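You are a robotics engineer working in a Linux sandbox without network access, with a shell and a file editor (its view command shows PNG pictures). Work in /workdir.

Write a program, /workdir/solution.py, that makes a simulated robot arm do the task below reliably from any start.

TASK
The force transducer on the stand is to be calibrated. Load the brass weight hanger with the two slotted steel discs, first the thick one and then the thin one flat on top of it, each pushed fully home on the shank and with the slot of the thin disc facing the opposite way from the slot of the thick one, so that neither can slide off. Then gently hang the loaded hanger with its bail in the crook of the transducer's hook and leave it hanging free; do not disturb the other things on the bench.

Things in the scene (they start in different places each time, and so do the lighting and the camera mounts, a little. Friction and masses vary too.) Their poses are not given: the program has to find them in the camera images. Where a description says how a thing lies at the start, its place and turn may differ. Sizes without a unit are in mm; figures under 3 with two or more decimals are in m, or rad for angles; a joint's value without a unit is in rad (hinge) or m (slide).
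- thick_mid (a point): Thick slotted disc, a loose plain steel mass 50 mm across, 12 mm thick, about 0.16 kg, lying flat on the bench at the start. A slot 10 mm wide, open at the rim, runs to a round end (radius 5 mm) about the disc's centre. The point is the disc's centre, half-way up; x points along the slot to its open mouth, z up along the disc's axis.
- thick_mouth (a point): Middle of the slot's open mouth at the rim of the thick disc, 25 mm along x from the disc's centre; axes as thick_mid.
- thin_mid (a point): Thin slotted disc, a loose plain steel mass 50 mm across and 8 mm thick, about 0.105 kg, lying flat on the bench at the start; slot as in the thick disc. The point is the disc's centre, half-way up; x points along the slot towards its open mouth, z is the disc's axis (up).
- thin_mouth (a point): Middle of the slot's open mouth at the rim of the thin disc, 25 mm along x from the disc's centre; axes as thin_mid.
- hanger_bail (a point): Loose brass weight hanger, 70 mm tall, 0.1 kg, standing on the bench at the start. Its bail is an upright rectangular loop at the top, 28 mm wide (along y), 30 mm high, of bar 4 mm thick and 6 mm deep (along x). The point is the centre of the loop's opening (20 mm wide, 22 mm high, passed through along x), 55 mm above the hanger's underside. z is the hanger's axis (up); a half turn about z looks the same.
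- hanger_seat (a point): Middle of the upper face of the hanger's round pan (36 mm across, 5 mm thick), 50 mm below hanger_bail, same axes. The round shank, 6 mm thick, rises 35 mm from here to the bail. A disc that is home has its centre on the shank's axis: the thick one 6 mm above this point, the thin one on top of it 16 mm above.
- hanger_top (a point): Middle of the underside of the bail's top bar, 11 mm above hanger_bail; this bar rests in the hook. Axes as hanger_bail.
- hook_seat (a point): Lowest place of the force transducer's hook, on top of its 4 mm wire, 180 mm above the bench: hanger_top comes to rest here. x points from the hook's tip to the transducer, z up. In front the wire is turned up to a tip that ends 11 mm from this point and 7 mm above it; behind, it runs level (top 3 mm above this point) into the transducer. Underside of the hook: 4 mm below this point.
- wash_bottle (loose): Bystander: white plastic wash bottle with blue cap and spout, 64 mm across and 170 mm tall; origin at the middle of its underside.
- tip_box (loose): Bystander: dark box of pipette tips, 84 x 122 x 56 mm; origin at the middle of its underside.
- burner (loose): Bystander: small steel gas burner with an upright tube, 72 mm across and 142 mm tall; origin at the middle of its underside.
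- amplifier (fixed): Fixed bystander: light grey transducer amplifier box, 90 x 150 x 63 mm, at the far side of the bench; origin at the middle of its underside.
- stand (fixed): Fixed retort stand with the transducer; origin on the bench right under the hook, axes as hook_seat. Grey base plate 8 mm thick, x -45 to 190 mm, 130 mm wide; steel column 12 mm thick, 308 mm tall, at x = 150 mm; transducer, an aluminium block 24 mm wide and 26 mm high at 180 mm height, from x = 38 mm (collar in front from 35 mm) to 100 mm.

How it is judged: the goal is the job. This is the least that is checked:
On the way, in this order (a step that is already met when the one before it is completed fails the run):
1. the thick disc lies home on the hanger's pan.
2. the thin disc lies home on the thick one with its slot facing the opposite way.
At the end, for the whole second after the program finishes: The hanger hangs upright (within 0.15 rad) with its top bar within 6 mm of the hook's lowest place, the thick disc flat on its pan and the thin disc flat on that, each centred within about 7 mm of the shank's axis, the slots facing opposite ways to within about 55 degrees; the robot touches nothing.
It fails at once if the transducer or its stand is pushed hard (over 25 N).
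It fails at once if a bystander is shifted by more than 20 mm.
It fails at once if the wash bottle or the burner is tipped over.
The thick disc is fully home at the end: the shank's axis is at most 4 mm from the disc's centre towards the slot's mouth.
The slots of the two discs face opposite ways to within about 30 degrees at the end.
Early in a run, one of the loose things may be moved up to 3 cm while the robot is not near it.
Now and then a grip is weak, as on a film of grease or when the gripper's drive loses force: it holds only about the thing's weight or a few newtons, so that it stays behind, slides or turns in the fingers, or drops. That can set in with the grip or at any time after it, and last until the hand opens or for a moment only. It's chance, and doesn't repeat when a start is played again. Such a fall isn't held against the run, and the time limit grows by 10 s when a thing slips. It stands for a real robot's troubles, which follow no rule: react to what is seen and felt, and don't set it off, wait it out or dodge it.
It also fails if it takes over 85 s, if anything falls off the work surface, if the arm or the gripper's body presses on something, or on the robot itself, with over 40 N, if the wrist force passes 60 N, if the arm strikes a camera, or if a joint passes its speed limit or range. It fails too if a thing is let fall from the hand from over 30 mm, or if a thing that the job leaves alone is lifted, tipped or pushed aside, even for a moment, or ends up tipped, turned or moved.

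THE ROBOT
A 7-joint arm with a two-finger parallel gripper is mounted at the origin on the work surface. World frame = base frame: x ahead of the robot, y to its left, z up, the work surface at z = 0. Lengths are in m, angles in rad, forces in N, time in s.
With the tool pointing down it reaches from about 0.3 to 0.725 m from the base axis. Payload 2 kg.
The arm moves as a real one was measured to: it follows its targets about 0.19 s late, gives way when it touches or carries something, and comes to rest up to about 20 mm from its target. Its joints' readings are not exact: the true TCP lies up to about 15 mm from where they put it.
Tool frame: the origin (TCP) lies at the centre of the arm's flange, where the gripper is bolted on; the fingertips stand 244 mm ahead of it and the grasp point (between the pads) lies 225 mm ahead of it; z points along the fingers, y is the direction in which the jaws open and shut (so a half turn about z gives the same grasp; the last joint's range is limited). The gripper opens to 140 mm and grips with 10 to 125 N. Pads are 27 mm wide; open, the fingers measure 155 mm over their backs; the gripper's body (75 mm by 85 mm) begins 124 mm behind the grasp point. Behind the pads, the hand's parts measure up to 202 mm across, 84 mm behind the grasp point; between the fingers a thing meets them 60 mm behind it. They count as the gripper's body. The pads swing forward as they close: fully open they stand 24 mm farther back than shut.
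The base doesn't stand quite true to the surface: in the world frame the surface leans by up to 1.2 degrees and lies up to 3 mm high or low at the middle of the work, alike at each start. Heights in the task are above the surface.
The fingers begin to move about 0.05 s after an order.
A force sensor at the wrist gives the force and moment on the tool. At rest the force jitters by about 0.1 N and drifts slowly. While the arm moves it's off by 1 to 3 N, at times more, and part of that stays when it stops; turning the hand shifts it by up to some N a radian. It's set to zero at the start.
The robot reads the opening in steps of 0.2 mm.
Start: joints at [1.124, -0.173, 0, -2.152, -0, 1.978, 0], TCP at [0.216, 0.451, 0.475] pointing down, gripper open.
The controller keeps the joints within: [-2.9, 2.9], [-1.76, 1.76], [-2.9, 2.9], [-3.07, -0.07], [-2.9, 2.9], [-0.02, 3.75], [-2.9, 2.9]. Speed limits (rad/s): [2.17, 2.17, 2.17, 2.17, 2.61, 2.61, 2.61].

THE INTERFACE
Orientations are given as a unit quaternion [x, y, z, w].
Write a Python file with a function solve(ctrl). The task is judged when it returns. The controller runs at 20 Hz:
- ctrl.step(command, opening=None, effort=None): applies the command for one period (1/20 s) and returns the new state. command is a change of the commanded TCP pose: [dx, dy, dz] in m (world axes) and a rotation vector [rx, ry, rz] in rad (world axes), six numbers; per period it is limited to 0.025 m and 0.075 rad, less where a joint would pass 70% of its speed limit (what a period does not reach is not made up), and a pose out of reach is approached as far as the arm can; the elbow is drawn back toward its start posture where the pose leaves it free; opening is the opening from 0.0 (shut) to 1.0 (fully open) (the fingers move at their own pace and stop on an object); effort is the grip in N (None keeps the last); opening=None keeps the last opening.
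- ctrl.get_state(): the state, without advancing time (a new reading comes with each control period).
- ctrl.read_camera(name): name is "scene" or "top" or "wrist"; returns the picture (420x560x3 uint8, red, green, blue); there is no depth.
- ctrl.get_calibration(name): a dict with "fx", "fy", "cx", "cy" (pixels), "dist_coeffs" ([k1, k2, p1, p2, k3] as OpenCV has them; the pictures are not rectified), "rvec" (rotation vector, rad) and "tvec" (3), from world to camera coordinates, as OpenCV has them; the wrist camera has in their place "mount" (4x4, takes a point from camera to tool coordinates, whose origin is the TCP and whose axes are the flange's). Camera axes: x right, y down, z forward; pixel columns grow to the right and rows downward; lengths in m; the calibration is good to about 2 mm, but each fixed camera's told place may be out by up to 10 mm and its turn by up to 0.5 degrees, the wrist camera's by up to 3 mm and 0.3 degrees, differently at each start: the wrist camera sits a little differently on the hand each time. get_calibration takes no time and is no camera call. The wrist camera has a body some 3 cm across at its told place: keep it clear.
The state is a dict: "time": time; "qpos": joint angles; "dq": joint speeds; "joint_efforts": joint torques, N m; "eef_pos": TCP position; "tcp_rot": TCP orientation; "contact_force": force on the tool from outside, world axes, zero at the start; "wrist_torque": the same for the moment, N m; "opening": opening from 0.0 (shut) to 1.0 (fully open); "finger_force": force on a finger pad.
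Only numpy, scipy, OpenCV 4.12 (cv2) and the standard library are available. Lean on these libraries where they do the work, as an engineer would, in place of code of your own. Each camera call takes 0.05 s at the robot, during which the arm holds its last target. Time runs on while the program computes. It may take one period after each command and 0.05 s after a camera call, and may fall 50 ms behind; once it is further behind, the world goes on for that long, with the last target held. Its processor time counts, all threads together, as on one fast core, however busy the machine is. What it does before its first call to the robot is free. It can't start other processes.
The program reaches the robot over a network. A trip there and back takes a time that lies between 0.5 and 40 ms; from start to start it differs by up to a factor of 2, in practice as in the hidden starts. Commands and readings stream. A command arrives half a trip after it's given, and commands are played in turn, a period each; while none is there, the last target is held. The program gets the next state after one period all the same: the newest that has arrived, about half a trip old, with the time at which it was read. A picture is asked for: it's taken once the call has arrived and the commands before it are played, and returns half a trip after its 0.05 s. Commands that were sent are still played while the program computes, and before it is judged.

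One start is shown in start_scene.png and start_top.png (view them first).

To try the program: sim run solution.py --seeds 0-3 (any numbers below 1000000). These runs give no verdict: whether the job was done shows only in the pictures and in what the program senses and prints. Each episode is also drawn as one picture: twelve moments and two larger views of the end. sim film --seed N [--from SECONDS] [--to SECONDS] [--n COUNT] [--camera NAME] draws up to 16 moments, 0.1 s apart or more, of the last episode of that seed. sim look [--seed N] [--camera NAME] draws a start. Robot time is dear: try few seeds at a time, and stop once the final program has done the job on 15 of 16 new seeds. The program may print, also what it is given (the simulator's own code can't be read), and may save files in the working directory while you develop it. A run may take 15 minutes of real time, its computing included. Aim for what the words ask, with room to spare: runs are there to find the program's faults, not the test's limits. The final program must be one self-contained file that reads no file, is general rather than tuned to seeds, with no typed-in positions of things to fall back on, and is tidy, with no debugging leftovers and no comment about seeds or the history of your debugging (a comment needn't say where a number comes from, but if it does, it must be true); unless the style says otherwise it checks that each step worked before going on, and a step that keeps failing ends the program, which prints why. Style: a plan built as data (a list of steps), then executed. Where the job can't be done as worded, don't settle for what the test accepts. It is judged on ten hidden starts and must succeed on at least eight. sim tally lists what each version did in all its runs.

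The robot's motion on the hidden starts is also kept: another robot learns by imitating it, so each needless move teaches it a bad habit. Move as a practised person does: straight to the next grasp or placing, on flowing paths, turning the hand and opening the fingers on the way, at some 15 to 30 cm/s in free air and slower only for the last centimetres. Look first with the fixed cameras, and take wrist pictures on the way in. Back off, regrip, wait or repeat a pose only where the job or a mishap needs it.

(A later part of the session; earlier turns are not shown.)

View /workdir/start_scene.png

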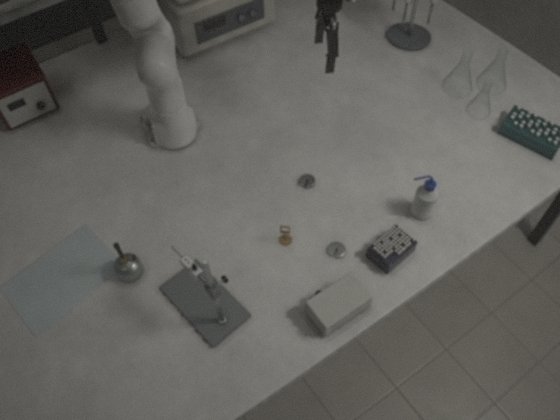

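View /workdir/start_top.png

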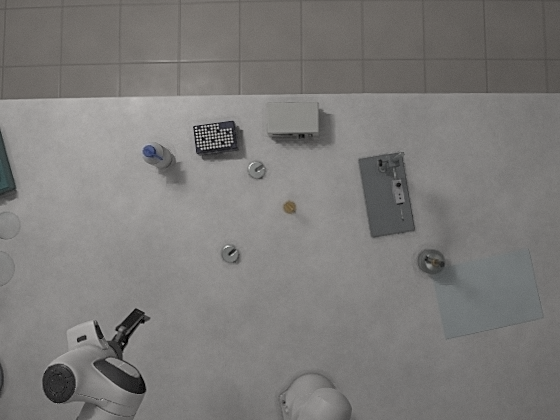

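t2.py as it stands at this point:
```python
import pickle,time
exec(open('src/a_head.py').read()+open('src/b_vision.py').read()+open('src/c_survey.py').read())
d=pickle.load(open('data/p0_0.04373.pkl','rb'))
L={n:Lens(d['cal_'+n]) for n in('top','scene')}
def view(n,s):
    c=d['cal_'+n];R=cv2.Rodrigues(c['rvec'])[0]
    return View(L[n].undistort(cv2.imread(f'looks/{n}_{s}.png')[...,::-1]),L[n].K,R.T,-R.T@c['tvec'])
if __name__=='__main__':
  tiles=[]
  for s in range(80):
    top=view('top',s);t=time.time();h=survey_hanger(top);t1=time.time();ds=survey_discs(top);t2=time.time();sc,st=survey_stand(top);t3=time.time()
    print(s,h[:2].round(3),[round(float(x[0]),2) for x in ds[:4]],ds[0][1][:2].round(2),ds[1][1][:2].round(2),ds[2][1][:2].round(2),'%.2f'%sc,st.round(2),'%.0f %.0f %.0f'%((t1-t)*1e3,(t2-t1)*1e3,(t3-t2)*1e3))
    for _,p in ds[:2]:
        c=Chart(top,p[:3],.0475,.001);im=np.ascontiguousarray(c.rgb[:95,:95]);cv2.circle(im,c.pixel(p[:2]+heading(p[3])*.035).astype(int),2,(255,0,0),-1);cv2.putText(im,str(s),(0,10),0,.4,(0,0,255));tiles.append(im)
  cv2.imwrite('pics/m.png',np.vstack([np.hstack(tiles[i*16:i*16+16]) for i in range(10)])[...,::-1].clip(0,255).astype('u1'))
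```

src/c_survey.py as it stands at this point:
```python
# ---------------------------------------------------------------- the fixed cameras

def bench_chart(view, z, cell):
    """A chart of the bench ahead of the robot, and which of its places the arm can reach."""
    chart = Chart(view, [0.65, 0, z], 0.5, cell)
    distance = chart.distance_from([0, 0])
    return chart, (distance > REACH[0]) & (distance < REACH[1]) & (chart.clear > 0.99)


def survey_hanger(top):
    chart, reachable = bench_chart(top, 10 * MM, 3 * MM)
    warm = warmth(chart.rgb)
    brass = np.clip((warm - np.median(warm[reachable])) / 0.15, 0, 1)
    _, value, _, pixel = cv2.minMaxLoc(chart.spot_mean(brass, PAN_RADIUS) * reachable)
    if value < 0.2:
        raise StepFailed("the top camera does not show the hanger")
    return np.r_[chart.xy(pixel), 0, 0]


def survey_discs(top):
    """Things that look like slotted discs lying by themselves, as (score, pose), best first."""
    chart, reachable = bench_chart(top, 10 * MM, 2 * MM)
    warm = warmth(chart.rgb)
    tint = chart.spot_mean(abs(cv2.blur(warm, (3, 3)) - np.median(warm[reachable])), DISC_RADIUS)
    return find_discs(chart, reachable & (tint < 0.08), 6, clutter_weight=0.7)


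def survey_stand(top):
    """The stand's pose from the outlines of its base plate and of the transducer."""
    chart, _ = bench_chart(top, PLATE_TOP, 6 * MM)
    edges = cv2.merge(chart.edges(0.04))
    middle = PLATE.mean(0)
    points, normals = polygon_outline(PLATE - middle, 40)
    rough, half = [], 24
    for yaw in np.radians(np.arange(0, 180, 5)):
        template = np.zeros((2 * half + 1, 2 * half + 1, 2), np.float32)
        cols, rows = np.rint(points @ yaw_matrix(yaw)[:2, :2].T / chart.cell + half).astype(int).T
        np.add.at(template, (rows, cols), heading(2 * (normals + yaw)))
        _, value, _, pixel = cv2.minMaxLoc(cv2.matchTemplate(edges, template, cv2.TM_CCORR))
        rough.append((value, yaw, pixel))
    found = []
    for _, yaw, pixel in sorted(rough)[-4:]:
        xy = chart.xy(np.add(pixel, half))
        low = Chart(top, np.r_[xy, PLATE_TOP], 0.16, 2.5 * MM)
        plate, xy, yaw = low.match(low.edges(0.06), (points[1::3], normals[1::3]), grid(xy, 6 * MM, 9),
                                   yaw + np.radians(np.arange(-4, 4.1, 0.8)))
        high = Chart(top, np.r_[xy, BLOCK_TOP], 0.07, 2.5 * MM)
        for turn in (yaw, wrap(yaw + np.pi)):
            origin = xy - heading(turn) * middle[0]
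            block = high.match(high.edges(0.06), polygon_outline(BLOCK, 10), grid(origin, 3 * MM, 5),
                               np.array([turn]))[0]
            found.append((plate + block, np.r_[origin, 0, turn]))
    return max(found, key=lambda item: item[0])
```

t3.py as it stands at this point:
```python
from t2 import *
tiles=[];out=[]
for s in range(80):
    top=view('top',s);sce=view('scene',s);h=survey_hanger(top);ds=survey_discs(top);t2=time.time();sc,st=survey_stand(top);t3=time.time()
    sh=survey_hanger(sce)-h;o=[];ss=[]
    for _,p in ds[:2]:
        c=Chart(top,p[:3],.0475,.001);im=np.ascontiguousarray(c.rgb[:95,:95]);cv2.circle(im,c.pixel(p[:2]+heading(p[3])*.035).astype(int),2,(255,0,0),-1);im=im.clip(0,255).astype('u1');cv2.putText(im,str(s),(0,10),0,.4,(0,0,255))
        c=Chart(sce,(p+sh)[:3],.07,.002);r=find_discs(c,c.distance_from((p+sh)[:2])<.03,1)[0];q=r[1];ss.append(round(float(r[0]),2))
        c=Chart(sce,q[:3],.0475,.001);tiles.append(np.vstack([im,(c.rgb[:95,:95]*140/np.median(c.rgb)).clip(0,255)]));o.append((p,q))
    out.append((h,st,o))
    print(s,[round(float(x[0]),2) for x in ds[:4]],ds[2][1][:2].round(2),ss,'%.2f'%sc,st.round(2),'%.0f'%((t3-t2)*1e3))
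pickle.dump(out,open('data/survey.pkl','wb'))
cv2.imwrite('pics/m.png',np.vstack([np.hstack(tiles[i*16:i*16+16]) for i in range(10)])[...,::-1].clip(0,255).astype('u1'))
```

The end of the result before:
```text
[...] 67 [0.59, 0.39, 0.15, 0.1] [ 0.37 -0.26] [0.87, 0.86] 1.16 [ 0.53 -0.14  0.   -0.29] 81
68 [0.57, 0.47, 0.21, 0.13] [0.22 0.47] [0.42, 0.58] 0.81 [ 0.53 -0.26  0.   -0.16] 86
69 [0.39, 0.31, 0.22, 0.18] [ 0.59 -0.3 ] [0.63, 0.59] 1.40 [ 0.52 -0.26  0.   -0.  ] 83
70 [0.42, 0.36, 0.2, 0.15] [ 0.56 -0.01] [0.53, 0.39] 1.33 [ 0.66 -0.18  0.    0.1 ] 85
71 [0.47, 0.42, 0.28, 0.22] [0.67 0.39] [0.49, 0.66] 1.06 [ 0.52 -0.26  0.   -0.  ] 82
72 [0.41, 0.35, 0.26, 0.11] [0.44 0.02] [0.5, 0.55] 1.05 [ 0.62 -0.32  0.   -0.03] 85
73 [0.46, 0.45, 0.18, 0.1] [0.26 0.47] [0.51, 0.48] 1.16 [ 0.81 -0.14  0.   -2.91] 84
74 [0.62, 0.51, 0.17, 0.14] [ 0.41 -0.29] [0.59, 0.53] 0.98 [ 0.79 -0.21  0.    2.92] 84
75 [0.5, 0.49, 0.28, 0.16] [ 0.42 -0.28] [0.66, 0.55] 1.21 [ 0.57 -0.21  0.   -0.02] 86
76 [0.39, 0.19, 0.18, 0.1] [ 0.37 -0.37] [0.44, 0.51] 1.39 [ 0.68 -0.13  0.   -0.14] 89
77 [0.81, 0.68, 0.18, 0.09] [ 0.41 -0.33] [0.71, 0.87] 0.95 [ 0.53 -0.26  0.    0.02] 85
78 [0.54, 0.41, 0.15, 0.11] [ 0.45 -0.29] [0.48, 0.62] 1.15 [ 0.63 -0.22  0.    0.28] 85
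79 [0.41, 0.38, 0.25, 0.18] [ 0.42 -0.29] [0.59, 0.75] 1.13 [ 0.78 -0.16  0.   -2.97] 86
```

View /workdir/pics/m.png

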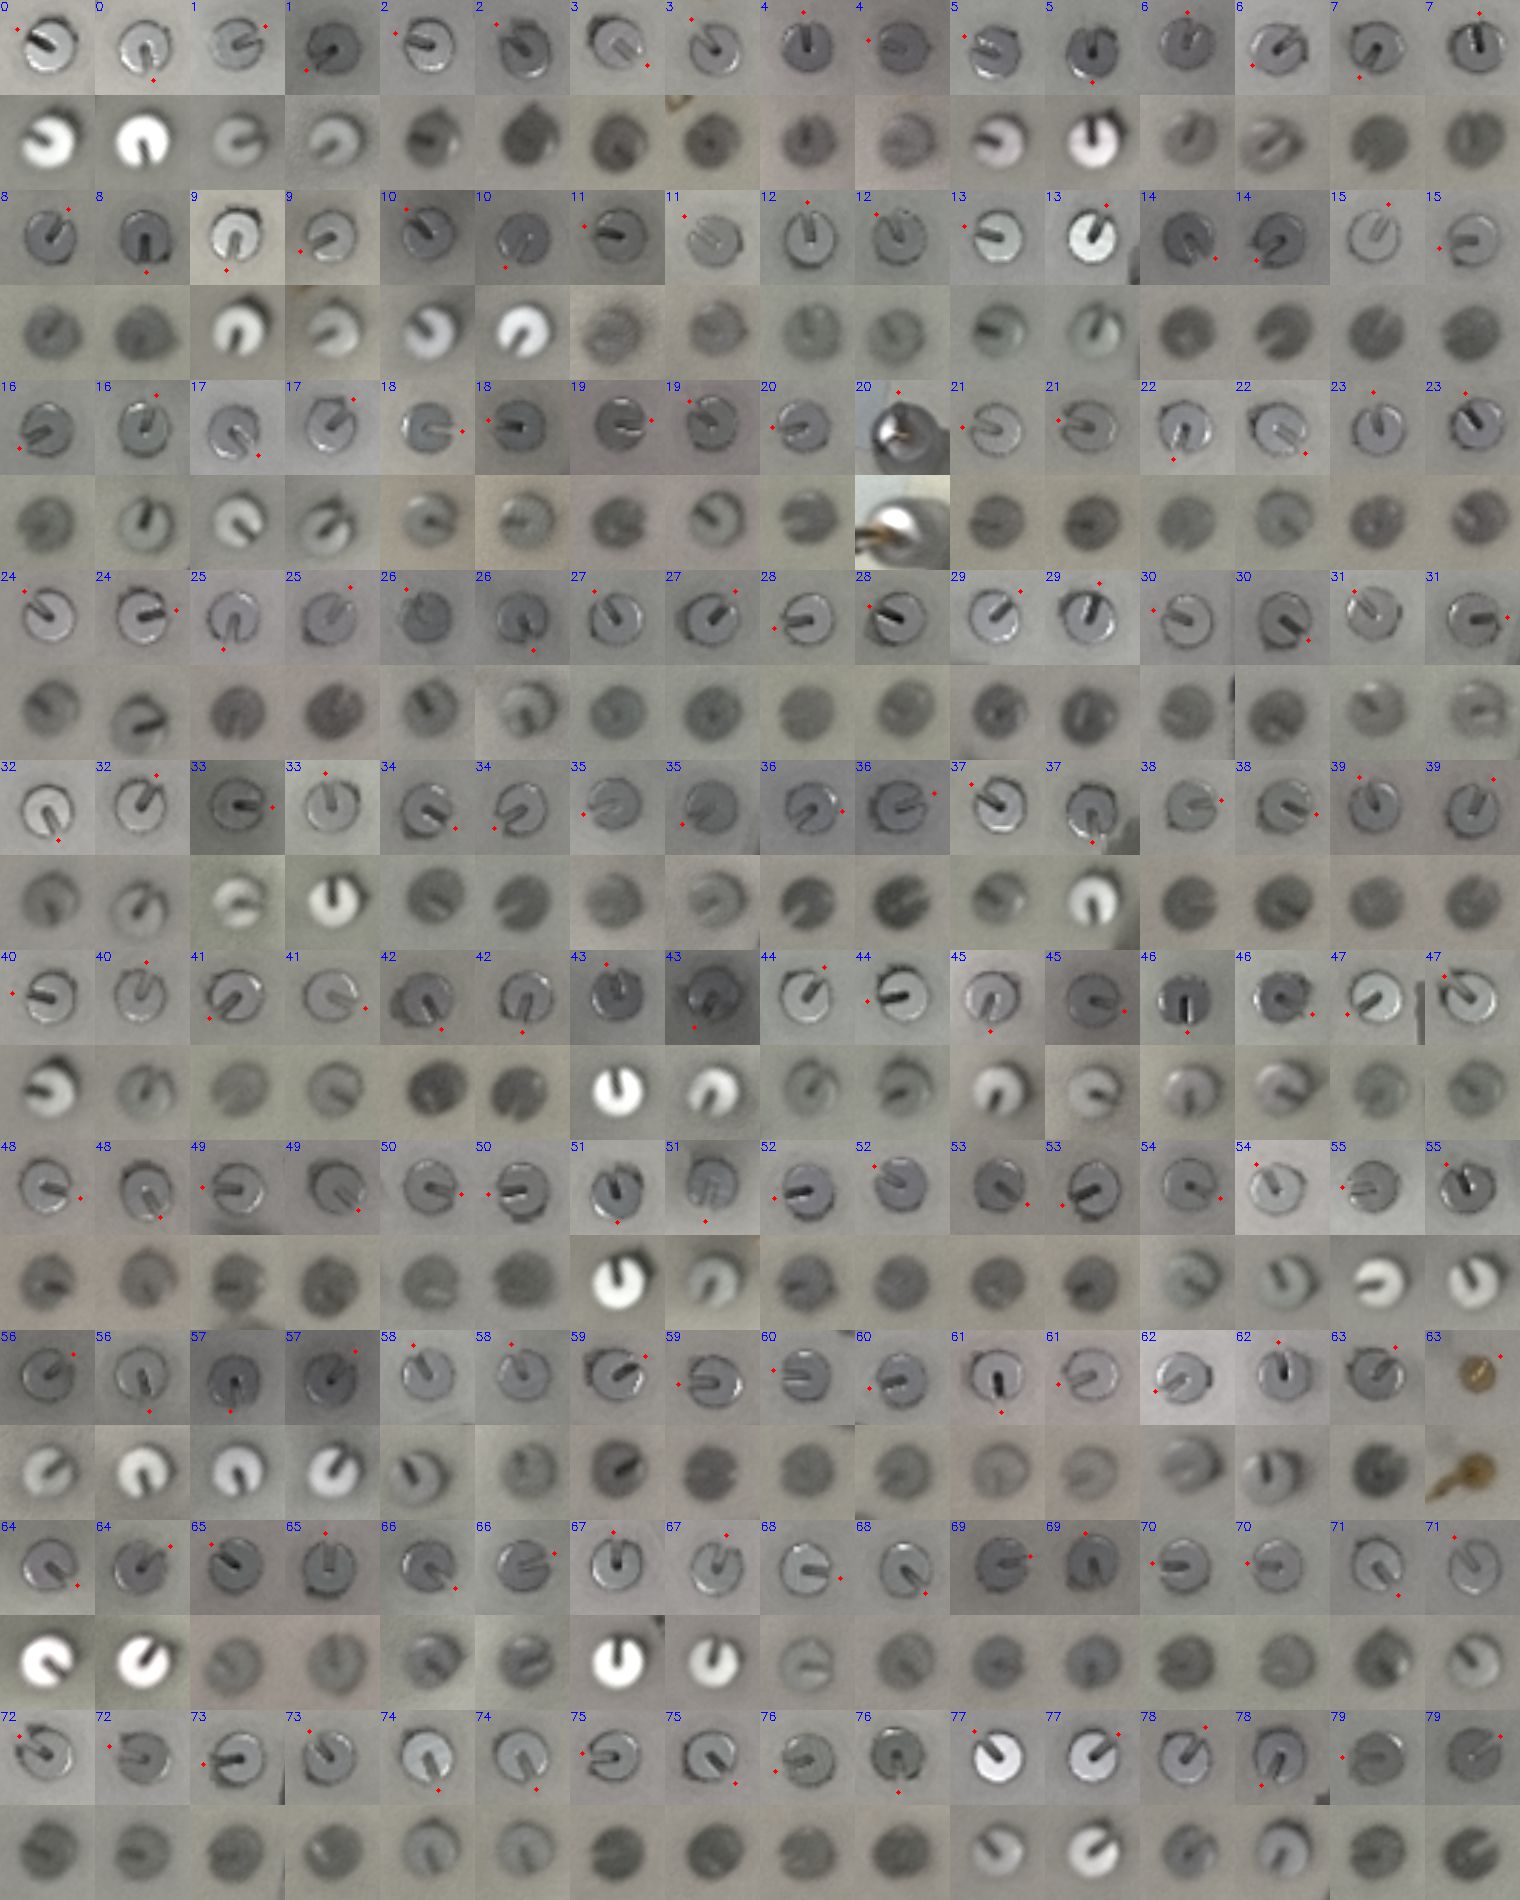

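```bash
cd /workdir; python3 - <<'E'
p='/workdir/src/c_survey.py';s=open(p).read()
a=s.index("def survey_discs");
s=s[:a]+'''def survey_discs(top):
    """Things that look like slotted discs lying by themselves, as (score, pose), best first."""
    chart, reachable = bench_chart(top, 10 * MM, 2 * MM)
    warm = cv2.blur(warmth(chart.rgb), (4, 4))
    warm -= np.median(warm[reachable])
    level = max(warm[reachable].max(), 0.12)
    coloured = chart.spot_mean((warm > 0.4 * level) | (warm < -0.7 * level), DISC_RADIUS) > 0.01
    return find_discs(chart, reachable & ~coloured, 5, clutter_weight=0.8)


def survey_stand(top):
    """The stand's pose from the outlines of its base plate and of the transducer."""
    chart, _ = bench_chart(top, PLATE_TOP, 3 * MM)
    edges = cv2.pyrDown(cv2.merge(chart.edges(0.04)))
    middle = PLATE.mean(0)
    points, normals = polygon_outline(PLATE - middle, 40)
    rough, half = [], 24
    for yaw in np.radians(np.arange(0, 180, 5)):
        template = np.zeros((2 * half + 1, 2 * half + 1, 2), np.float32)
        cells = np.rint(points @ yaw_matrix(yaw)[:2, :2].T / (2 * chart.cell) + half).astype(int)
        np.add.at(template, (cells[:, 1], cells[:, 0]), heading(2 * (normals + yaw)))
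        _, value, _, pixel = cv2.minMaxLoc(cv2.matchTemplate(edges, template, cv2.TM_CCORR))
        rough.append((value, yaw, pixel))
    found = []
    for _, yaw, pixel in sorted(rough)[-4:]:
        xy = chart.xy(2 * np.add(pixel, half))
        low = Chart(top, np.r_[xy, PLATE_TOP], 0.16, 2.5 * MM)
        plate, xy, yaw = low.match(low.edges(0.06), (points[1::3], normals[1::3]),
                                   grid(xy, 6 * MM, 9), yaw + np.radians(np.arange(-4, 4.1, 0.8)))
        high = Chart(top, np.r_[xy, BLOCK_TOP], 0.11, 2.5 * MM)
        high_edges = high.edges(0.04)
        # The clamp on the column shows far more edges than the hook at the other end.
        busy = high.spot_mean(np.hypot(*high_edges), 22 * MM)
        ends = sample(busy, high.pixel(xy + np.outer([1, -1], heading(yaw)) * 78 * MM)[None])[0]
        yaw = wrap(yaw + np.pi * ends.argmax())
        origin = xy - heading(yaw) * middle[0]
        block = high.match(high_edges, polygon_outline(BLOCK, 10), grid(origin, 3 * MM, 5),
                           np.array([yaw]))[0]
        found.append((plate + block, np.r_[origin, 0, yaw]))
    return max(found, key=lambda item: item[0])


'''
open(p,'w').write(s)
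E
python3 t3.py | awk '{printf "%s%s",$0,(NR%2?" | ":"\n")}' | tr -s ' '
cat > t4.py <<'E'
from t2 import *
out=pickle.load(open('data/survey.pkl','rb'))
def polar(v,p,rad):
    a=np.radians(np.arange(0,360,5));xy=p[:2]+rad[:,None,None]*heading(a)
    return sample(np.log(grey(v.rgb).clip(1)),v.project(np.dstack([xy,np.full(xy.shape[:2],p[2])])))
F=[]
for s,(h,st,o) in enumerate(out):
    top=view('top',s);sce=view('scene',s);f=[]
    for p,q in o:
        r=np.arange(0,48)*MM
        P=polar(top,p,r);P-=np.median(P[40:]);Q=polar(sce,q,r);Q-=np.median(Q[42:])
        k=int(round(np.degrees(p[3])/5))%72
        # scene extents
        d=sce.centre-q[:3];k2=int(round(np.degrees(np.arctan2(d[1],d[0]))/5))
        G=np.diff(ndimage.gaussian_filter(Q,(1,3),mode=('nearest','wrap')),axis=0)
        def ext(k,signed):
            g=G[17:40,k%72];g=g if signed else abs(g);w=np.maximum(g-.6*g.max(),0)+1e-9;return (w*np.arange(17,40)).sum()/w.sum()
        el=(ext(k2,1)+ext(k2+36,0)-50)/(np.hypot(*d[:2])/d[2])
        f.append([-P[:10,k].mean(),-P[:5].min(),-np.minimum(P[24:33],0).mean(),-P[28:36].mean(),el])
    F.append(np.subtract(*f))
F=np.array(F);Z=F/np.median(abs(F),0);np.set_printoptions(precision=2,suppress=True)
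print(np.median(abs(F),0));S=np.sign(Z);print(S.T@S/80)
tot=Z.clip(-2,2)[:,[0,2,4]].sum(1);print([(int(i),Z[i]) for i in np.where(abs(tot)<1.2)[0]]);print((S*np.sign(tot)[:,None]>0).mean(0))
E
python3 t4.py
```

```text
0 [0.56, 0.56, 0.09, 0.05] [ 0.57 -0.16] [0.83, 0.86] 1.02 [ 0.6 -0.21 0. 0.1 ] 88 | 1 [0.41, 0.36, 0.11, 0.08] [ 0.41 -0.31] [0.66, 0.69] 1.20 [ 0.66 -0.14 0. -0.01] 85
2 [0.56, 0.3, 0.11, 0.08] [0.26 0.49] [0.49, 0.43] 0.97 [ 0.67 -0.19 0. 0.28] 90 | 3 [0.29, 0.28, 0.18, 0.08] [ 0.63 -0.14] [0.5, 0.57] 1.00 [ 0.56 -0.13 0. 0.01] 90
4 [0.64, 0.39, 0.17, 0.1] [ 0.43 -0.31] [0.62, 0.4] 1.13 [ 0.56 -0.19 0. 0.1 ] 86 | 5 [0.45, 0.38, 0.06, 0.05] [ 0.64 -0.11] [0.74, 0.84] 1.27 [ 0.65 -0.15 0. -0.13] 91
6 [0.36, 0.31, 0.08, 0.04] [ 0.52 -0.17] [0.56, 0.56] 1.19 [ 0.53 -0.22 0. -0.3 ] 88 | 7 [0.4, 0.4, 0.11, 0.1] [ 0.51 -0.1 ] [0.5, 0.57] 1.14 [ 0.55 -0.14 0. 0.34] 90
8 [0.51, 0.44, 0.12, 0.09] [ 0.55 -0.24] [0.62, 0.45] 1.33 [ 0.49 -0.18 0. -0.24] 86 | 9 [0.55, 0.51, 0.06, 0.05] [ 0.64 -0.08] [0.85, 0.76] 1.11 [ 0.65 -0.13 0. -0.1 ] 86
10 [0.49, 0.41, 0.17, 0.1] [0.27 0.5 ] [0.78, 0.88] 1.30 [ 0.65 -0.22 0. -0.35] 90 | 11 [0.42, 0.27, 0.1, 0.07] [ 0.54 -0.29] [0.42, 0.39] 1.08 [ 0.55 -0.34 0. -0.17] 89
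12 [0.41, 0.27, 0.07, 0.06] [ 0.57 -0.09] [0.47, 0.4] 1.07 [ 0.6 -0.13 0. 0. ] 88 | 13 [0.7, 0.68, 0.09, 0.09] [ 0.43 -0.32] [0.57, 0.54] 1.09 [ 0.67 -0.19 0. 0.07] 89
14 [0.48, 0.32, 0.15, 0.07] [0.26 0.5 ] [0.57, 0.66] 1.45 [ 0.68 -0.17 0. -0.03] 88 | 15 [0.46, 0.39, 0.14, 0.08] [ 0.48 -0.37] [0.61, 0.49] 0.42 [ 0.97 -0.18 0. -1.6 ] 84
16 [0.44, 0.41, 0.08, 0.07] [ 0.66 -0.03] [0.48, 0.63] 1.18 [ 0.49 -0.08 0. 0.21] 87 | 17 [0.46, 0.44, 0.09, 0.08] [ 0.66 -0.22] [0.79, 0.52] 1.03 [ 0.69 -0.18 0. -0.07] 92
18 [0.46, 0.34, 0.08, 0.07] [ 0.55 -0.16] [0.53, 0.47] 1.47 [ 0.58 -0.2 0. 0.09] 89 | 19 [0.54, 0.28, 0.17, 0.07] [ 0.67 -0.3 ] [0.63, 0.67] 1.29 [ 0.59 -0.25 0. -0.06] 89
20 [0.48, 0.29, 0.25, 0.1] [ 0.42 -0.36] [0.52, 0.54] 1.08 [ 0.53 -0.2 0. 0.05] 95 | 21 [0.47, 0.32, 0.16, 0.09] [0.76 0.11] [0.61, 0.67] 1.06 [ 0.63 -0.19 0. -0.07] 91
22 [0.39, 0.3, 0.07, 0.05] [ 0.51 -0.16] [0.43, 0.51] 0.94 [ 0.53 -0.21 0. 0.06] 90 | 23 [0.44, 0.35, 0.08, 0.04] [ 0.57 -0.15] [0.58, 0.53] 1.41 [ 0.59 -0.11 0. 0.1 ] 96
24 [0.58, 0.54, 0.08, 0.05] [ 0.52 -0.17] [0.57, 0.53] 1.18 [ 0.52 -0.22 0. -0.46] 90 | 25 [0.43, 0.3, 0.25, 0.12] [ 0.45 -0.34] [0.57, 0.53] 1.23 [ 0.66 -0.3 0. -0.16] 93
26 [0.45, 0.32, 0.11, 0.11] [ 0.68 -0.33] [0.66, 0.6] 1.21 [ 0.6 -0.27 0. -0.2 ] 91 | 27 [0.44, 0.38, 0.04, 0.01] [ 0.6 -0.28] [0.54, 0.54] 1.20 [ 0.61 -0.32 0. -0.09] 90
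28 [0.54, 0.42, 0.27, 0.1] [0.47 0.35] [0.47, 0.46] 1.17 [ 0.57 -0.24 0. -0.17] 91 | 29 [0.56, 0.42, 0.11, 0.07] [ 0.58 -0.2 ] [0.52, 0.58] 1.08 [ 0.61 -0.24 0. 0.13] 92
30 [0.5, 0.44, 0.11, 0.07] [ 0.55 -0.16] [0.51, 0.48] 1.13 [ 0.57 -0.21 0. -0.05] 92 | 31 [0.35, 0.32, 0.11, 0.06] [ 0.43 -0.35] [0.47, 0.46] 0.87 [ 0.51 -0.21 0. -0.29] 89
32 [0.52, 0.51, 0.1, 0.09] [ 0.66 -0.25] [0.56, 0.47] 1.26 [ 0.57 -0.11 0. 0.02] 90 | 33 [0.46, 0.43, 0.08, 0.06] [ 0.49 -0.38] [0.71, 0.85] 0.91 [ 0.52 -0.34 0. -0.17] 92
34 [0.44, 0.43, 0.18, 0.07] [ 0.42 -0.34] [0.55, 0.67] 1.30 [ 0.58 -0.26 0. -0.1 ] 92 | 35 [0.42, 0.41, 0.09, 0.07] [ 0.51 -0.19] [0.45, 0.42] 0.83 [ 0.52 -0.24 0. -0.37] 92
36 [0.3, 0.28, 0.19, 0.09] [0.77 0.01] [0.68, 0.68] 1.32 [ 0.7 -0.15 0. 0.06] 90 | 37 [0.59, 0.3, 0.07, 0.05] [ 0.52 -0.2 ] [0.52, 0.85] 0.97 [ 0.54 -0.15 0. 0.14] 90
38 [0.43, 0.38, 0.17, 0.06] [ 0.41 -0.38] [0.56, 0.7] 1.05 [ 0.55 -0.25 0. -0.22] 90 | 39 [0.4, 0.33, 0.17, 0.06] [ 0.56 -0.3 ] [0.49, 0.52] 1.47 [ 0.5 -0.24 0. -0.22] 91
40 [0.49, 0.4, 0.14, 0.08] [0.22 0.47] [0.77, 0.45] 1.14 [ 0.6 -0.25 0. -0.23] 90 | 41 [0.5, 0.45, 0.13, 0.12] [0.26 0.49] [0.42, 0.64] 1.05 [ 0.56 -0.09 0. 0.23] 92
42 [0.4, 0.39, 0.25, 0.13] [0.4 0.24] [0.57, 0.5] 1.04 [ 0.68 -0.22 0. 0.1 ] 92 | 43 [0.46, 0.22, 0.18, 0.08] [ 0.67 -0.21] [0.89, 0.81] 1.30 [ 0.5 -0.2 0. -0.04] 95
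44 [0.59, 0.53, 0.11, 0.09] [ 0.44 -0.25] [0.55, 0.56] 1.11 [ 0.62 -0.22 0. 0.19] 93 | 45 [0.4, 0.31, 0.07, 0.05] [ 0.66 -0.13] [0.76, 0.61] 1.13 [ 0.69 -0.17 0. 0.14] 94
46 [0.52, 0.38, 0.08, 0.04] [ 0.4 -0.39] [0.54, 0.56] 1.31 [ 0.53 -0.26 0. -0.41] 93 | 47 [0.64, 0.43, 0.08, 0.03] [ 0.54 -0.08] [0.39, 0.53] 1.22 [ 0.57 -0.12 0. 0.16] 91
48 [0.5, 0.28, 0.05, 0.05] [ 0.54 -0.31] [0.57, 0.47] 0.99 [ 0.56 -0.35 0. 0.03] 90 | 49 [0.4, 0.27, 0.07, 0.06] [ 0.45 -0.29] [0.51, 0.44] 0.82 [ 0.67 -0.11 0. -0.23] 91
50 [0.45, 0.42, 0.08, 0.07] [ 0.63 -0.21] [0.46, 0.42] 1.03 [ 0.66 -0.25 0. 0.16] 92 | 51 [0.34, 0.24, 0.07, 0.04] [ 0.56 -0.19] [0.86, 0.66] 1.19 [ 0.58 -0.24 0. -0.12] 91
52 [0.4, 0.4, 0.1, 0.08] [0.65 0.42] [0.53, 0.49] 1.24 [ 0.49 -0.2 0. 0.01] 93 | 53 [0.5, 0.41, 0.13, 0.1] [0.57 0.1 ] [0.57, 0.62] 1.36 [ 0.71 -0.18 0. 0.31] 93
54 [0.42, 0.31, 0.08, 0.07] [ 0.53 -0.07] [0.57, 0.58] 1.36 [ 0.57 -0.11 0. 0.34] 93 | 55 [0.43, 0.39, 0.1, 0.07] [ 0.67 -0.12] [0.84, 0.83] 1.31 [ 0.69 -0.16 0. 0.01] 89
56 [0.52, 0.39, 0.08, 0.07] [ 0.6 -0.1] [0.74, 0.85] 1.32 [ 0.62 -0.15 0. -0.06] 92 | 57 [0.31, 0.23, 0.09, 0.07] [ 0.63 -0.27] [0.85, 0.84] 1.35 [ 0.67 -0.24 0. -0.37] 91
58 [0.48, 0.46, 0.11, 0.03] [ 0.59 -0.23] [0.55, 0.51] 0.73 [ 0.61 -0.27 0. 0.03] 90 | 59 [0.44, 0.36, 0.07, 0.05] [ 0.54 -0.25] [0.68, 0.53] 0.97 [ 0.58 -0.22 0. -0.33] 92
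60 [0.47, 0.43, 0.18, 0.08] [ 0.62 -0.32] [0.51, 0.53] 1.41 [ 0.55 -0.27 0. -0.17] 94 | 61 [0.44, 0.44, 0.11, 0.08] [ 0.51 -0.14] [0.45, 0.41] 1.09 [ 0.52 -0.19 0. -0.26] 97
62 [0.47, 0.33, 0.19, 0.03] [ 0.68 -0.13] [0.41, 0.6] 1.36 [ 0.61 -0.12 0. 0.09] 95 | 63 [0.47, 0.26, 0.13, 0.07] [ 0.4 -0.31] [0.57, 0.6] 1.08 [ 0.51 -0.28 0. -0.22] 89
64 [0.47, 0.28, 0.1, 0.08] [ 0.4 -0.32] [0.85, 0.91] 1.20 [ 0.61 -0.13 0. -0.03] 95 | 65 [0.4, 0.26, 0.23, 0.12] [ 0.42 -0.3 ] [0.42, 0.54] 1.03 [ 0.6 -0.13 0. 0.09] 92
66 [0.4, 0.32, 0.18, 0.09] [ 0.41 -0.31] [0.63, 0.65] 1.21 [ 0.58 -0.31 0. -0.2 ] 91 | 67 [0.57, 0.38, 0.08, 0.03] [ 0.52 -0.09] [0.87, 0.86] 1.25 [ 0.53 -0.14 0. -0.29] 92
68 [0.55, 0.45, 0.18, 0.1] [0.22 0.47] [0.42, 0.58] 0.55 [ 0.53 -0.26 0. -0.22] 85 | 69 [0.37, 0.28, 0.19, 0.1] [ 0.59 -0.3 ] [0.63, 0.59] 1.45 [ 0.52 -0.26 0. 0. ] 87
70 [0.4, 0.34, 0.12, 0.08] [0.63 0.42] [0.53, 0.39] 1.39 [ 0.66 -0.18 0. 0.1 ] 82 | 71 [0.45, 0.41, 0.14, 0.06] [0.24 0.47] [0.49, 0.66] 1.14 [ 0.52 -0.26 0. 0. ] 85
72 [0.38, 0.33, 0.09, 0.08] [ 0.6 -0.28] [0.5, 0.55] 1.10 [ 0.62 -0.32 0. -0.03] 83 | 73 [0.43, 0.42, 0.07, 0.06] [ 0.64 -0.14] [0.48, 0.51] 1.21 [ 0.67 -0.17 0. 0.23] 84
74 [0.59, 0.48, 0.13, 0.1] [ 0.41 -0.29] [0.59, 0.53] 0.95 [ 0.64 -0.17 0. -0.23] 82 | 75 [0.48, 0.46, 0.23, 0.06] [ 0.42 -0.28] [0.66, 0.55] 1.30 [ 0.57 -0.21 0. -0.02] 82
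76 [0.36, 0.16, 0.09, 0.06] [ 0.65 -0.17] [0.44, 0.51] 1.44 [ 0.68 -0.13 0. -0.13] 83 | 77 [0.8, 0.67, 0.13, 0.07] [ 0.41 -0.33] [0.71, 0.87] 1.02 [ 0.53 -0.26 0. 0.02] 81
78 [0.53, 0.38, 0.09, 0.04] [ 0.59 -0.18] [0.48, 0.62] 1.20 [ 0.63 -0.22 0. 0.28] 82 | 79 [0.39, 0.37, 0.17, 0.15] [ 0.73 -0.22] [0.59, 0.75] 0.97 [ 0.64 -0.19 0. 0.17] 82
[0.29 0.39 0.04 0.04 3.03]
[[1.   0.8  0.33 0.4  0.  ]
 [0.8  1.   0.33 0.4  0.05]
 [0.33 0.33 1.   0.82 0.33]
 [0.4  0.4  0.82 1.   0.35]
 [0.   0.05 0.33 0.35 1.  ]]
[(2, array([ 0.04,  1.7 , -0.09,  0.45, -0.22])), (4, array([ 1.66,  2.19, -0.91, -0.86, -1.62])), (7, array([ 2.25, -0.33,  0.17,  0.04, -1.29])), (17, array([-1.62, -1.28, -1.55, -1.56,  5.2 ])), (22, array([ 1.6 ,  1.71, -0.88, -1.58, -1.18])), (23, array([-0.07, -1.72,  0.3 , -0.1 , -0.15])), (25, array([ 0.52,  0.64, -0.71, -0.82, -0.77])), (32, array([-0.89, -0.99, -0.98, -1.05,  7.74])), (33, array([ 1.37,  2.13, -1.22, -0.82, -1.22])), (36, array([ 1.2 , -0.31, -2.48, -1.99, -0.18])), (37, array([ 1.4 ,  2.34,  0.34,  0.82, -0.89])), (39, array([ 1.07,  1.21, -1.14, -1.23, -0.15])), (48, array([ 1.15,  1.08, -0.53,  0.26, -0.87])), (55, array([-0.39, -2.01,  0.88,  1.03, -1.25])), (62, array([-2.98, -3.75, -1.08, -1.27,  6.18])), (64, array([-0.09, -1.05, -0.17, -0.7 , -0.26])), (65, array([ 3.44,  3.65, -0.84, -1.74, -0.39])), (71, array([ 0.37,  0.61,  0.99,  0.87, -0.16])), (74, array([0.26, 0.26, 0.1 , 0.45, 0.73])), (76, array([ 0.37, -0.41, -0.37, -0.78,  0.27])), (78, array([-0.87, -0.67, -0.98, -1.04,  2.14]))]
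[0.71 0.69 0.88 0.84 0.76]
```

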